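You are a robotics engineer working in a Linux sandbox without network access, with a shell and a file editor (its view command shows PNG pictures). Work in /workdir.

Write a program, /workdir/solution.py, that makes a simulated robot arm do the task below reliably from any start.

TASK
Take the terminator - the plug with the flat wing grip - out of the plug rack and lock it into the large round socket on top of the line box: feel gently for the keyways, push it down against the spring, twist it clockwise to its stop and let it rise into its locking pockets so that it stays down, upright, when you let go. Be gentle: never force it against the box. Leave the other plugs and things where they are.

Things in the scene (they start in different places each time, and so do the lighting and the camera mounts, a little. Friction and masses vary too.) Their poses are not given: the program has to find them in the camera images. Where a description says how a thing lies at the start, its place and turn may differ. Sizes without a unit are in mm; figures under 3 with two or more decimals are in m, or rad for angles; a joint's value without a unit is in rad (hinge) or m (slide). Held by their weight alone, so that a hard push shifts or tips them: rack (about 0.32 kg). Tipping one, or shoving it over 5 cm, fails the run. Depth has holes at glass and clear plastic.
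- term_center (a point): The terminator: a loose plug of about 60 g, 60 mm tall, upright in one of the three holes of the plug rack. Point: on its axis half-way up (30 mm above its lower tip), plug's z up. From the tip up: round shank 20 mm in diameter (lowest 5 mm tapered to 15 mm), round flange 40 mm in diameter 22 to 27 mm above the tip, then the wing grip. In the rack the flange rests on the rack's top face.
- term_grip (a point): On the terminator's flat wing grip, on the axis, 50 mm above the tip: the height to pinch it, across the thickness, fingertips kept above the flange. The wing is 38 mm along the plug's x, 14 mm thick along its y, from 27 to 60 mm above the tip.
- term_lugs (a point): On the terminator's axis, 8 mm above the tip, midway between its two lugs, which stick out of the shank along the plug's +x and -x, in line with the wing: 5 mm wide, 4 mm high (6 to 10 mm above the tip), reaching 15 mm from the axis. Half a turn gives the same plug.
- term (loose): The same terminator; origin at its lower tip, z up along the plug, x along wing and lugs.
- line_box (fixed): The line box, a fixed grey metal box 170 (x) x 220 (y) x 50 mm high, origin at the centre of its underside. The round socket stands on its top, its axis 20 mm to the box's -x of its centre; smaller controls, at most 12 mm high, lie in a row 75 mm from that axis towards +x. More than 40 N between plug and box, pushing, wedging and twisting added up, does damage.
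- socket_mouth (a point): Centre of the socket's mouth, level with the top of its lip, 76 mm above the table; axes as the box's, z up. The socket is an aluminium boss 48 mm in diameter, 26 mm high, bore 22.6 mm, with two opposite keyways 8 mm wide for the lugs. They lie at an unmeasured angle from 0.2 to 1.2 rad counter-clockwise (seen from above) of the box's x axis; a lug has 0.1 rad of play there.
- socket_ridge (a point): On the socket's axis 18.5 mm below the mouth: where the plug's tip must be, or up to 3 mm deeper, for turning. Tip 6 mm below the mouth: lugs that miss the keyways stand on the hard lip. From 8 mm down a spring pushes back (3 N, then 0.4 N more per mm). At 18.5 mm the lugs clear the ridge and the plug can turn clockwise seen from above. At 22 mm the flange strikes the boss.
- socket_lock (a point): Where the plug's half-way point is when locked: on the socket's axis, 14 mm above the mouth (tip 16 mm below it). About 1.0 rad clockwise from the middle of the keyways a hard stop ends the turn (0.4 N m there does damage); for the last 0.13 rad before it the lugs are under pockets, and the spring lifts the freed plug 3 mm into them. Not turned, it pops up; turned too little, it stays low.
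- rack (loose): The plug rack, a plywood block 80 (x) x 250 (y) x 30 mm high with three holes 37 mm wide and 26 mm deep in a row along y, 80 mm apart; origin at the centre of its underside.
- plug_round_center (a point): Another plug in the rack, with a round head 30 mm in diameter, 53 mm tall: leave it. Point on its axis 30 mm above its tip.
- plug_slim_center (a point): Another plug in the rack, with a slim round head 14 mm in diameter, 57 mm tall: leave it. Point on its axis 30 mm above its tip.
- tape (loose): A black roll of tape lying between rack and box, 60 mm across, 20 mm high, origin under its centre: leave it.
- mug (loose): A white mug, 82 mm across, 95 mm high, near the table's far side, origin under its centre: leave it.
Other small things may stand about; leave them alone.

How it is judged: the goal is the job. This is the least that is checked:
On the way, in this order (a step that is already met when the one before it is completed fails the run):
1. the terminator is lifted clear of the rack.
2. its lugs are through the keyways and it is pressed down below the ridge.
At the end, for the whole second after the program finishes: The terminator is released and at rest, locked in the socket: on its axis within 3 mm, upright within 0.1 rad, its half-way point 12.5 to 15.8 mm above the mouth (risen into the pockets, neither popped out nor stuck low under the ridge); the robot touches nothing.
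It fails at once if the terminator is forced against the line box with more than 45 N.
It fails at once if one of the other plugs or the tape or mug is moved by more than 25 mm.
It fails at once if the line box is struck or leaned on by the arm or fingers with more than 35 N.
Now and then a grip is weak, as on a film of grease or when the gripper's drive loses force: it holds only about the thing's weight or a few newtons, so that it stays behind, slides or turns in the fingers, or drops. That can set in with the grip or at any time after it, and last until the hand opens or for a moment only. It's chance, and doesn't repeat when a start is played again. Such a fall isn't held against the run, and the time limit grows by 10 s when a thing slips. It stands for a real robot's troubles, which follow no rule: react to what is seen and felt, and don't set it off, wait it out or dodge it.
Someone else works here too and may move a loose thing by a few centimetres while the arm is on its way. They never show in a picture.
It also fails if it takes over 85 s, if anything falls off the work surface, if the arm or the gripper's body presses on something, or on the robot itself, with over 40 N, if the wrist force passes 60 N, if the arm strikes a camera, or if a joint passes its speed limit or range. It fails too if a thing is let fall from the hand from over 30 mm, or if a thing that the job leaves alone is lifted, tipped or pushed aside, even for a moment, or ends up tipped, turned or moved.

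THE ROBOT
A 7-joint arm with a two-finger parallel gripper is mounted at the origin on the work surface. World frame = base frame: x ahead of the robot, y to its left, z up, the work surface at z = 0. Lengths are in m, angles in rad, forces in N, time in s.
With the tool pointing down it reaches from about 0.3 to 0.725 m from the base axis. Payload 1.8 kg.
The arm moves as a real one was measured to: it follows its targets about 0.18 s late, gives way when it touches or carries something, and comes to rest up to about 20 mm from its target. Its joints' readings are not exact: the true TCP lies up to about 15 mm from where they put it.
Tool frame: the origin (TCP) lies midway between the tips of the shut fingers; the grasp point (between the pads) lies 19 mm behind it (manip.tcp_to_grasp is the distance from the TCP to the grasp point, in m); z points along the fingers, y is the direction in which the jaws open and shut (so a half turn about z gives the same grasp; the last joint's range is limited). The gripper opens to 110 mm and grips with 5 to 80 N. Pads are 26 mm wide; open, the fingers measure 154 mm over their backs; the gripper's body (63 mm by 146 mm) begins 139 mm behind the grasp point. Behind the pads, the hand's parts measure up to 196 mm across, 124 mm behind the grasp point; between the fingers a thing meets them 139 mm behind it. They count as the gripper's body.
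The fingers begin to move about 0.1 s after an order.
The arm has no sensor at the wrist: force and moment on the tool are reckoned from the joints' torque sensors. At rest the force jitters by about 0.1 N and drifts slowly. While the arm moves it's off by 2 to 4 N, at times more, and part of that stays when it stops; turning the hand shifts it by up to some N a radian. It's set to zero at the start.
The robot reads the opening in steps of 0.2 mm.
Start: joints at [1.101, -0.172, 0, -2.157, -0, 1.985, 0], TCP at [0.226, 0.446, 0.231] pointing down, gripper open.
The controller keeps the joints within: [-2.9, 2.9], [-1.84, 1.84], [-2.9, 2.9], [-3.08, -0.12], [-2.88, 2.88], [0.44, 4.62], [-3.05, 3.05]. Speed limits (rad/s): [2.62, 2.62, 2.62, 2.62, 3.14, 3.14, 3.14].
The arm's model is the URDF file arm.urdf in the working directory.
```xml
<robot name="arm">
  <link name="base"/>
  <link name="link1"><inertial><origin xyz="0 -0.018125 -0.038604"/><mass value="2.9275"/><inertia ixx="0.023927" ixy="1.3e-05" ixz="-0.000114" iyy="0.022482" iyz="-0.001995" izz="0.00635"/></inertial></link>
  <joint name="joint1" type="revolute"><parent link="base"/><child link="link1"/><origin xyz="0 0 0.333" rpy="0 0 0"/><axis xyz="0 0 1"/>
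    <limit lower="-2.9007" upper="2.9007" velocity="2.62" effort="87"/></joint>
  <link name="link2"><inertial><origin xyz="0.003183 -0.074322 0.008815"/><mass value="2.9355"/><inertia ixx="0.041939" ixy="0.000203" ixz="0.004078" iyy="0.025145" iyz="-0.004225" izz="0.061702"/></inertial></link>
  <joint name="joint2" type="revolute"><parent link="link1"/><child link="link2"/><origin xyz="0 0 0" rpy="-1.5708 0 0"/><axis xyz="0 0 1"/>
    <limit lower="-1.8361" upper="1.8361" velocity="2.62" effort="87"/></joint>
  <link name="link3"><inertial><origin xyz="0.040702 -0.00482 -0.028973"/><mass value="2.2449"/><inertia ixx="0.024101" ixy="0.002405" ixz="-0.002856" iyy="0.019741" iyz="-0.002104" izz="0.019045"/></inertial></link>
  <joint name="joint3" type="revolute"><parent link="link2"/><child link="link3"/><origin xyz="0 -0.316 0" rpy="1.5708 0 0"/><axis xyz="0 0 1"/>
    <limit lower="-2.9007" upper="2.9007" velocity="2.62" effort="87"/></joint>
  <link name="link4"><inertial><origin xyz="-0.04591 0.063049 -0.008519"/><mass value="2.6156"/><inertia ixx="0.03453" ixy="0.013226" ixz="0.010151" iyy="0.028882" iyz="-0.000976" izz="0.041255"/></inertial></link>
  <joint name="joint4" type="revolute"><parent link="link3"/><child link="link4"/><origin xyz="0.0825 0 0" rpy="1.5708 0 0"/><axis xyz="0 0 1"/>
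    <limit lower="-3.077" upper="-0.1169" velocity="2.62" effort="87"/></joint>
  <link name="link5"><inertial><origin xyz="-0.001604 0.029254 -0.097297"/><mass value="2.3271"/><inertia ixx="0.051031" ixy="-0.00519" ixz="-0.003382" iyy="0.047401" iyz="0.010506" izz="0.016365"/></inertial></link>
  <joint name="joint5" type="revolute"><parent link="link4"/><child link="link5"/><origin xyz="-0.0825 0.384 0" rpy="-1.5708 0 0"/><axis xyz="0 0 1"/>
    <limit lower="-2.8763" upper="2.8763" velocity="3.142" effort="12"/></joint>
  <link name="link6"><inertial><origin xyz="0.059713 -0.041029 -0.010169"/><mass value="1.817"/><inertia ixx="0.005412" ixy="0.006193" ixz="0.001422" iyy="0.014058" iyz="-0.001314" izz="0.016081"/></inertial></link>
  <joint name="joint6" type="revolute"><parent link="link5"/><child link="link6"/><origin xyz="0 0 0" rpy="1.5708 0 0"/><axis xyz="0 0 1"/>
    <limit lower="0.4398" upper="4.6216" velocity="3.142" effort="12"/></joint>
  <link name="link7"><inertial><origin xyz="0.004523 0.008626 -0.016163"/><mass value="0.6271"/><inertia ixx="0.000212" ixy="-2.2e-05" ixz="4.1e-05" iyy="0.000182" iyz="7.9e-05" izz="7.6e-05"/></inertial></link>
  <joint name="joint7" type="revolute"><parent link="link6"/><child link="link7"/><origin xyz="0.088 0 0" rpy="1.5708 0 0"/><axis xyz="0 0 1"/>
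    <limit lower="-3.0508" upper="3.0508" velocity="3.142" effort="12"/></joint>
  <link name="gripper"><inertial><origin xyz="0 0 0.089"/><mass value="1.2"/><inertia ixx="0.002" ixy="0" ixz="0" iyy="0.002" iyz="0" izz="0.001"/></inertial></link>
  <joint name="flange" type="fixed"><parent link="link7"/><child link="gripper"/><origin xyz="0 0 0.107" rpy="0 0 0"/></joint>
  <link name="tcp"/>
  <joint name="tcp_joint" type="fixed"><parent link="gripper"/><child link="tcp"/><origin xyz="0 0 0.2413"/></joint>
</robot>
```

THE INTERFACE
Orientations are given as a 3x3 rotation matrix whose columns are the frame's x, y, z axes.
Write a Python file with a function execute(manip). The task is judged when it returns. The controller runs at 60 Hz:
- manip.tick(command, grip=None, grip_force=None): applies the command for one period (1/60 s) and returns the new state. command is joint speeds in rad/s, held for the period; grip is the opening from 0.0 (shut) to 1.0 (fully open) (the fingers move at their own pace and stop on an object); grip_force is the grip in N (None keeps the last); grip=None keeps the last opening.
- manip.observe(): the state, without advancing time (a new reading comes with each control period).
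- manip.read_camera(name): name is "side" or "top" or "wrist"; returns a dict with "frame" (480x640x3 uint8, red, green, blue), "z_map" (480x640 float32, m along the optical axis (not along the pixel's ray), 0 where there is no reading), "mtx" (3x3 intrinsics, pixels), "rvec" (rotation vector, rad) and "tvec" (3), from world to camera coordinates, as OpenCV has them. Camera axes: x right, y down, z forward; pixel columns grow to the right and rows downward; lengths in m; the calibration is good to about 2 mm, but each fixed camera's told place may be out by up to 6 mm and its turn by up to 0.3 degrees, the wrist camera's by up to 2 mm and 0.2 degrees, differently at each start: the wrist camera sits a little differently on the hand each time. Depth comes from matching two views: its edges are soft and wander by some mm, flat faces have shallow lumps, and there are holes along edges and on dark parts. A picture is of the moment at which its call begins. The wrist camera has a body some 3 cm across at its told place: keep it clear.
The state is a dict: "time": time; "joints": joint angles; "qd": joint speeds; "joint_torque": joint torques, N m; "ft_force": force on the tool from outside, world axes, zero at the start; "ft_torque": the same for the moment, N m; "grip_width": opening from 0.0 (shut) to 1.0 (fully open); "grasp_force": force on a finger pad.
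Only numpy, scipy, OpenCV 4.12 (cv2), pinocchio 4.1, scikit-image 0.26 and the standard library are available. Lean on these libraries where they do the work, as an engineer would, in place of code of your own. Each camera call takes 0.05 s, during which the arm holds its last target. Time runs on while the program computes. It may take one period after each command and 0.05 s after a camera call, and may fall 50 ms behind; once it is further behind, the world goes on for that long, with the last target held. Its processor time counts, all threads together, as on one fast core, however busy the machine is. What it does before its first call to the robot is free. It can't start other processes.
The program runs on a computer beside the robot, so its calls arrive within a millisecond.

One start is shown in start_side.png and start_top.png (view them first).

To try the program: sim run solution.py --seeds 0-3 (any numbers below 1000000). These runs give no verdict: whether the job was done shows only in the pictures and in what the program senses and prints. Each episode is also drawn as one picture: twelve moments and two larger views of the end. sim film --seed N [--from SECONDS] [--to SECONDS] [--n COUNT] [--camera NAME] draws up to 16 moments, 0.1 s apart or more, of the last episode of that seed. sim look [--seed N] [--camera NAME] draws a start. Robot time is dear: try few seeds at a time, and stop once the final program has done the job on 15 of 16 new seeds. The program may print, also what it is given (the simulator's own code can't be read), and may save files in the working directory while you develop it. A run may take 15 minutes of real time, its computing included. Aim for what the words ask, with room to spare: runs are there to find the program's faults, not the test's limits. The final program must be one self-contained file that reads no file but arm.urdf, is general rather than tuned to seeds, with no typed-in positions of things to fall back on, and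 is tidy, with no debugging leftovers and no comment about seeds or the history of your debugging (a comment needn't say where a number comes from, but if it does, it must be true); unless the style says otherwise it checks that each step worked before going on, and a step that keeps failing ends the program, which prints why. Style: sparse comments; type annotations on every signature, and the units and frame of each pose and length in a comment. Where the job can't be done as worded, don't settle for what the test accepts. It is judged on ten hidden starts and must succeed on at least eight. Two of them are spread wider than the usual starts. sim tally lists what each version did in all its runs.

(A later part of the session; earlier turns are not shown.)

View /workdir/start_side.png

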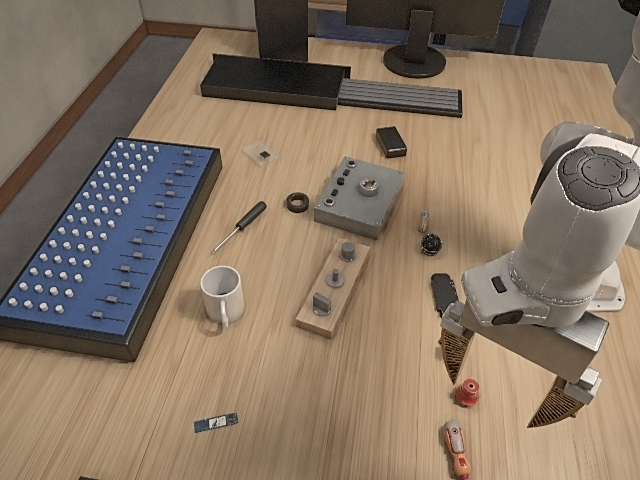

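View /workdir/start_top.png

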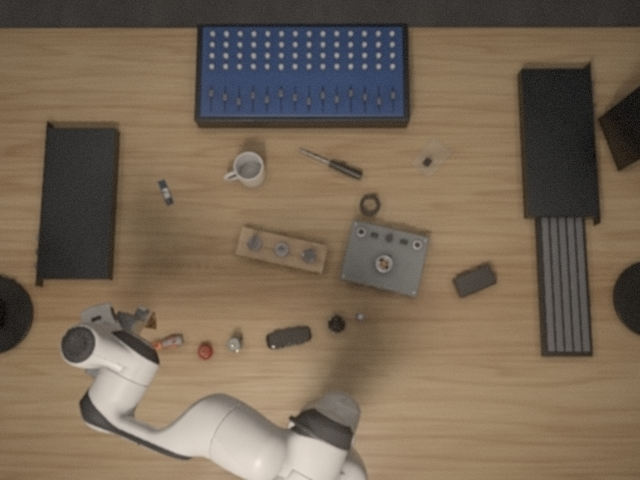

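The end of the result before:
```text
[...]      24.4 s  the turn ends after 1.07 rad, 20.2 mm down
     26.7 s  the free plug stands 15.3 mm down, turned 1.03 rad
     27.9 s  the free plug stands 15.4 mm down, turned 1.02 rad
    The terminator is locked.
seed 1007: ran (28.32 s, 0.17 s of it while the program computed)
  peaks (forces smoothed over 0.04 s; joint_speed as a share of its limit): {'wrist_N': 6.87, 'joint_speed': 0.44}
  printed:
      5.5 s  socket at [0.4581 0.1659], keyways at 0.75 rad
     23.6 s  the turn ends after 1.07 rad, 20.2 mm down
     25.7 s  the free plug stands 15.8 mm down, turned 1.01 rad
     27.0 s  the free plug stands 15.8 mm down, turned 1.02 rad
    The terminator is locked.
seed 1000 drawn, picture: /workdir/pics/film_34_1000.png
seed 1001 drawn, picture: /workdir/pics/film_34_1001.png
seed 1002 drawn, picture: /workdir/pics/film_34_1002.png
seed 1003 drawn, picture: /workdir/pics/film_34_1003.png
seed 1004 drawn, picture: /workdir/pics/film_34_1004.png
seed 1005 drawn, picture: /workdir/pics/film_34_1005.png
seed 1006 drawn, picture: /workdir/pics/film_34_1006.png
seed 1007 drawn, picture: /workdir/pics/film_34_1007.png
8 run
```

```bash
cd /workdir; sim run solution.py --seeds 1008-1015 | grep -v drawn; python3 - <<'E'
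import glob,cv2,numpy as np
I=[cv2.resize(cv2.imread(glob.glob('pics/film_*_%d.png'%s)[0])[675:],(500,188),interpolation=cv2.INTER_AREA) for s in range(1000,1016)]
cv2.imwrite('d/a.png',np.vstack([np.hstack(I[i:i+4]) for i in range(0,16,4)]))
E
sim tally | tail -8
```

View /workdir/d/a.png

```text
seed 1008: ran (30.07 s, 0.17 s of it while the program computed)
  peaks (forces smoothed over 0.04 s; joint_speed as a share of its limit): {'wrist_N': 8.02, 'joint_speed': 0.45}
  printed:
      5.4 s  socket at [0.4124 0.3377], keyways at 0.20 rad
     25.2 s  the turn ends after 1.07 rad, 20.2 mm down
     27.4 s  the free plug stands 15.7 mm down, turned 1.02 rad
     28.7 s  the free plug stands 15.6 mm down, turned 1.02 rad
    The terminator is locked.
seed 1009: ran (29.11 s, 0.17 s of it while the program computed)
  peaks (forces smoothed over 0.04 s; joint_speed as a share of its limit): {'wrist_N': 7.54, 'joint_speed': 0.52}
  printed:
      6.2 s  socket at [ 0.6197 -0.1646], keyways at 0.93 rad
     24.0 s  the turn ends after 1.08 rad, 20.0 mm down
     26.3 s  the free plug stands 15.7 mm down, turned 1.05 rad
     27.8 s  the free plug stands 15.6 mm down, turned 1.01 rad
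    The terminator is locked.
seed 1010: ran (28.02 s, 0.17 s of it while the program computed)
  peaks (forces smoothed over 0.04 s; joint_speed as a share of its limit): {'wrist_N': 7.28, 'joint_speed': 0.44}
  printed:
      6.2 s  socket at [0.577 0.278], keyways at 0.33 rad
     23.2 s  the turn ends after 1.07 rad, 20.0 mm down
     25.4 s  the free plug stands 16.0 mm down, turned 1.03 rad
     26.7 s  the free plug stands 15.7 mm down, turned 1.03 rad
    The terminator is locked.
seed 1011: ran (37.49 s, 0.17 s of it while the program computed)
  peaks (forces smoothed over 0.04 s; joint_speed as a share of its limit): {'wrist_N': 7.22, 'joint_speed': 0.45}
  printed:
      5.5 s  socket at [0.3772 0.2866], keyways at 0.55 rad
     13.8 s  the plug slipped 2.4 mm and 0.01 rad in the fingers
     13.8 s  the grip is weak
     18.3 s  the plug slipped 3.2 mm and 0.00 rad in the fingers
     18.3 s  the grip is weak
     32.7 s  the turn ends after 1.06 rad, 20.2 mm down
     34.9 s  the free plug stands 15.6 mm down, turned 1.00 rad
     36.1 s  the free plug stands 15.7 mm down, turned 0.99 rad
    The terminator is locked.
seed 1012: ran (28.25 s, 0.13 s of it while the program computed)
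  peaks (forces smoothed over 0.04 s; joint_speed as a share of its limit): {'wrist_N': 6.93, 'joint_speed': 0.57}
  printed:
      6.3 s  socket at [ 0.4863 -0.2451], keyways at 0.53 rad
     23.3 s  the turn ends after 1.07 rad, 20.3 mm down
     25.5 s  the free plug stands 15.6 mm down, turned 1.04 rad
     26.9 s  the free plug stands 15.7 mm down, turned 1.03 rad
    The terminator is locked.
seed 1013: ran (29.29 s, 0.14 s of it while the program computed)
  peaks (forces smoothed over 0.04 s; joint_speed as a share of its limit): {'wrist_N': 7.67, 'joint_speed': 0.47}
  printed:
      6.4 s  socket at [ 0.5725 -0.1702], keyways at 0.83 rad
     24.3 s  the turn ends after 1.07 rad, 20.2 mm down
     26.6 s  the free plug stands 15.3 mm down, turned 1.01 rad
     27.9 s  the free plug stands 15.4 mm down, turned 1.08 rad
    The terminator is locked.
seed 1014: ran (27.83 s, 0.15 s of it while the program computed)
  peaks (forces smoothed over 0.04 s; joint_speed as a share of its limit): {'wrist_N': 7.49, 'joint_speed': 0.44}
  printed:
      5.0 s  socket at [0.4387 0.2536], keyways at 0.97 rad
     23.0 s  the turn ends after 1.07 rad, 20.2 mm down
     25.3 s  the free plug stands 15.0 mm down, turned 1.02 rad
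     26.5 s  the free plug stands 15.3 mm down, turned 1.03 rad
    The terminator is locked.
seed 1015: ran (29.22 s, 0.17 s of it while the program computed)
  peaks (forces smoothed over 0.04 s; joint_speed as a share of its limit): {'wrist_N': 7.66, 'joint_speed': 0.44}
  printed:
      5.5 s  socket at [0.4151 0.2556], keyways at 0.92 rad
     24.3 s  the turn ends after 1.06 rad, 20.2 mm down
     26.6 s  the free plug stands 16.1 mm down, turned 1.01 rad
     27.9 s  the free plug stands 15.9 mm down, turned 0.99 rad
    The terminator is locked.
8 run
version 8, dev_slide.py: 1 runs, on seeds 21; peak wrist force 8 N, highest fall 0 mm, largest shift of a thing to be left alone 0 mm
version 9, dev_key.py: 1 runs, on seeds 22; peak wrist force 10 N, highest fall 0 mm, largest shift of a thing to be left alone 0 mm
version 10, dev_xy.py: 1 runs, on seeds 23; peak wrist force 12 N, highest fall 0 mm, largest shift of a thing to be left alone 0 mm
version 11, dev_twist.py: 1 runs, on seeds 24; peak wrist force 7 N, highest fall 0 mm, largest shift of a thing to be left alone 0 mm
version 12, dev_drop.py: 4 runs, on seeds 30-33; peak wrist force 9 N, highest fall 89 mm, largest shift of a thing to be left alone 9 mm
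version 13, dev_behind.py: 1 runs, on seeds 34; peak wrist force 7 N, highest fall 0 mm, largest shift of a thing to be left alone 0 mm
version 14, dev_slide.py: 1 runs, on seeds 35; peak wrist force 8 N, highest fall 0 mm, largest shift of a thing to be left alone 0 mm
version 15, solution.py as it stands: 16 runs, on seeds 1000-1015; peak wrist force 8 N, highest fall 0 mm, largest shift of a thing to be left alone 0 mm
```

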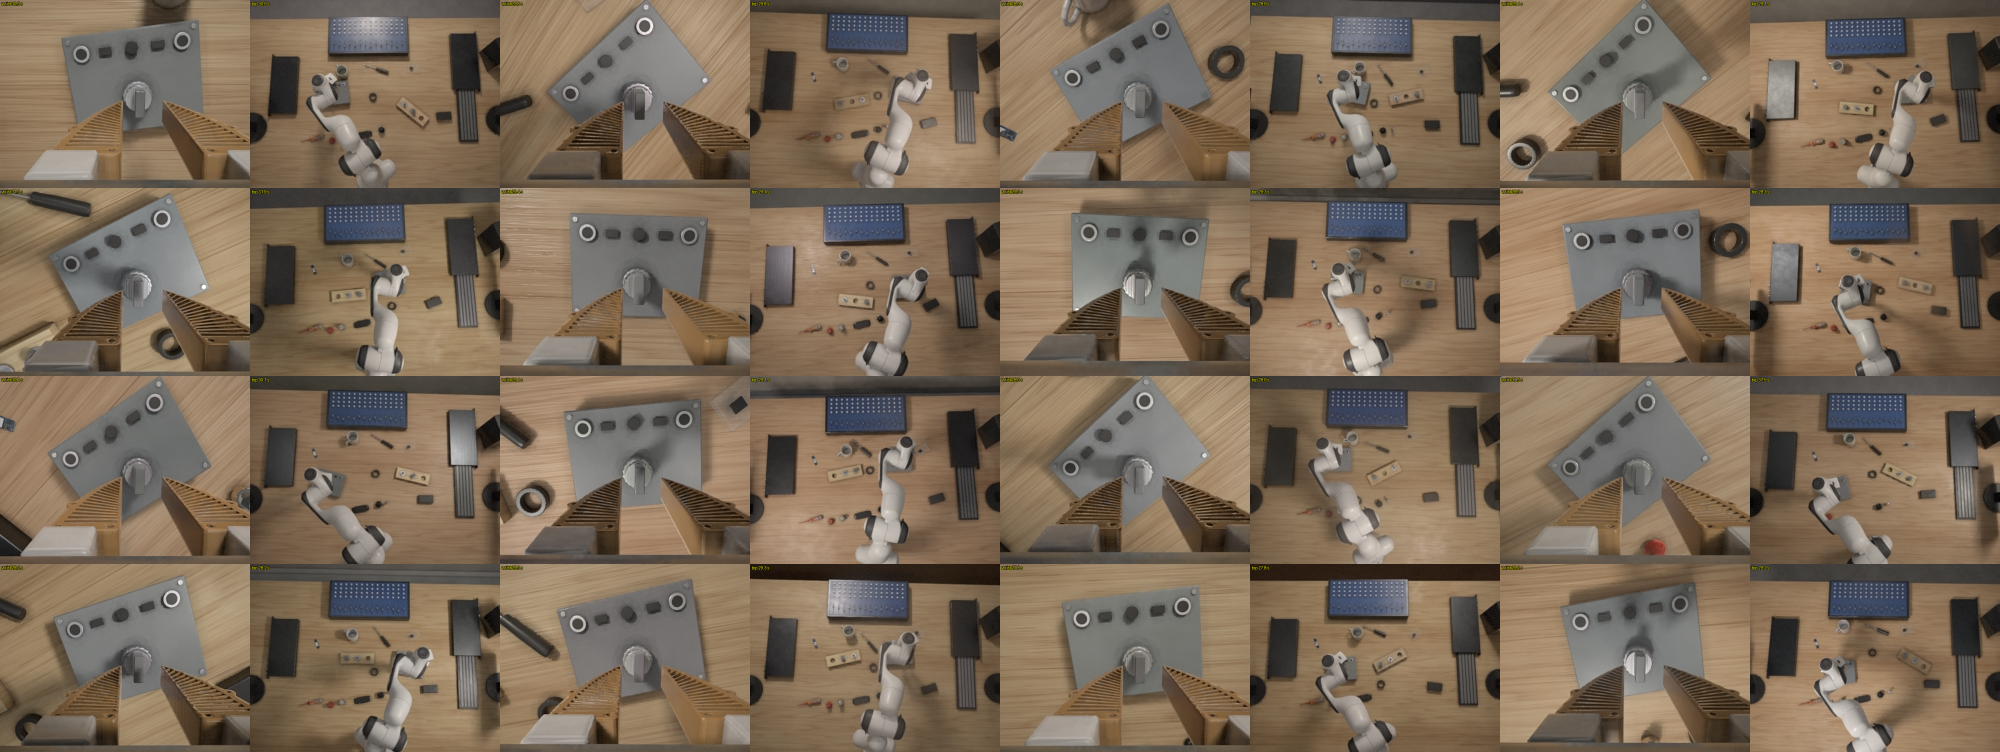

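```bash
cd /workdir; sim tally | head -9; python3 - <<'E'
import glob,cv2,numpy as np
I=[cv2.imread(glob.glob('pics/film_24_%d.png'%s)[0])[:675] for s in range(30,34)]
cv2.imwrite('d/a.png',cv2.resize(np.vstack([np.hstack(I[:2]),np.hstack(I[2:])]),None,fx=.85,fy=.85,interpolation=cv2.INTER_AREA))
E
```

View /workdir/d/a.png

```text
versions 1-3: 3 runs
version 4, dev.py: 6 runs, on seeds 3-8; peak wrist force 9 N, highest fall 0 mm, largest shift of a thing to be left alone 0 mm
version 5, dev.py: 3 runs, on seeds 10-12; peak wrist force 7 N, highest fall 89 mm, largest shift of a thing to be left alone 37 mm
version 6, dev.py: 3 runs, on seeds 10-12; peak wrist force 8 N, highest fall 78 mm, largest shift of a thing to be left alone 4 mm
version 7, dev_behind.py: 1 runs, on seeds 20; peak wrist force 8 N, highest fall 0 mm, largest shift of a thing to be left alone 0 mm
version 8, dev_slide.py: 1 runs, on seeds 21; peak wrist force 8 N, highest fall 0 mm, largest shift of a thing to be left alone 0 mm
version 9, dev_key.py: 1 runs, on seeds 22; peak wrist force 10 N, highest fall 0 mm, largest shift of a thing to be left alone 0 mm
version 10, dev_xy.py: 1 runs, on seeds 23; peak wrist force 12 N, highest fall 0 mm, largest shift of a thing to be left alone 0 mm
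version 11, dev_twist.py: 1 runs, on seeds 24; peak wrist force 7 N, highest fall 0 mm, largest shift of a thing to be left alone 0 mm
```

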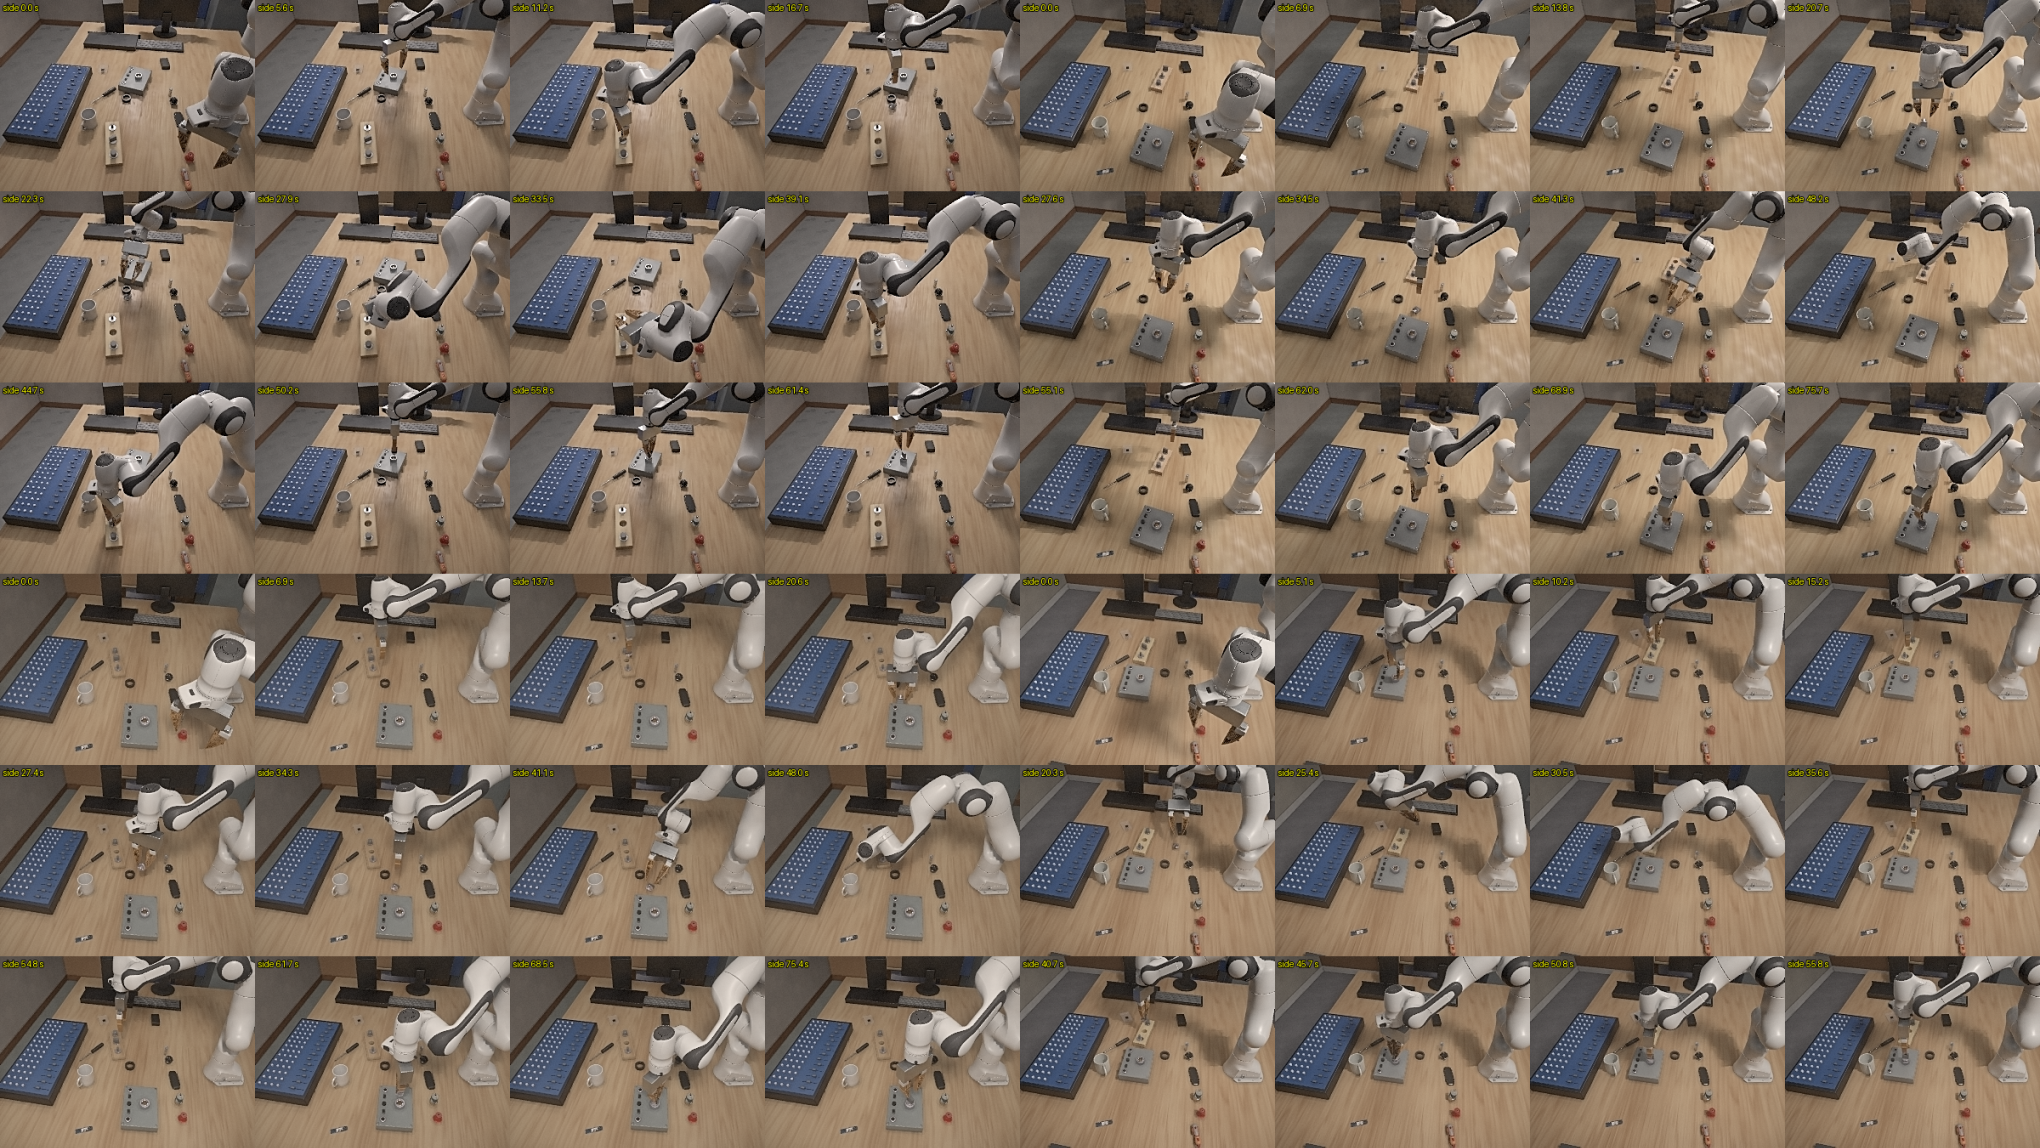

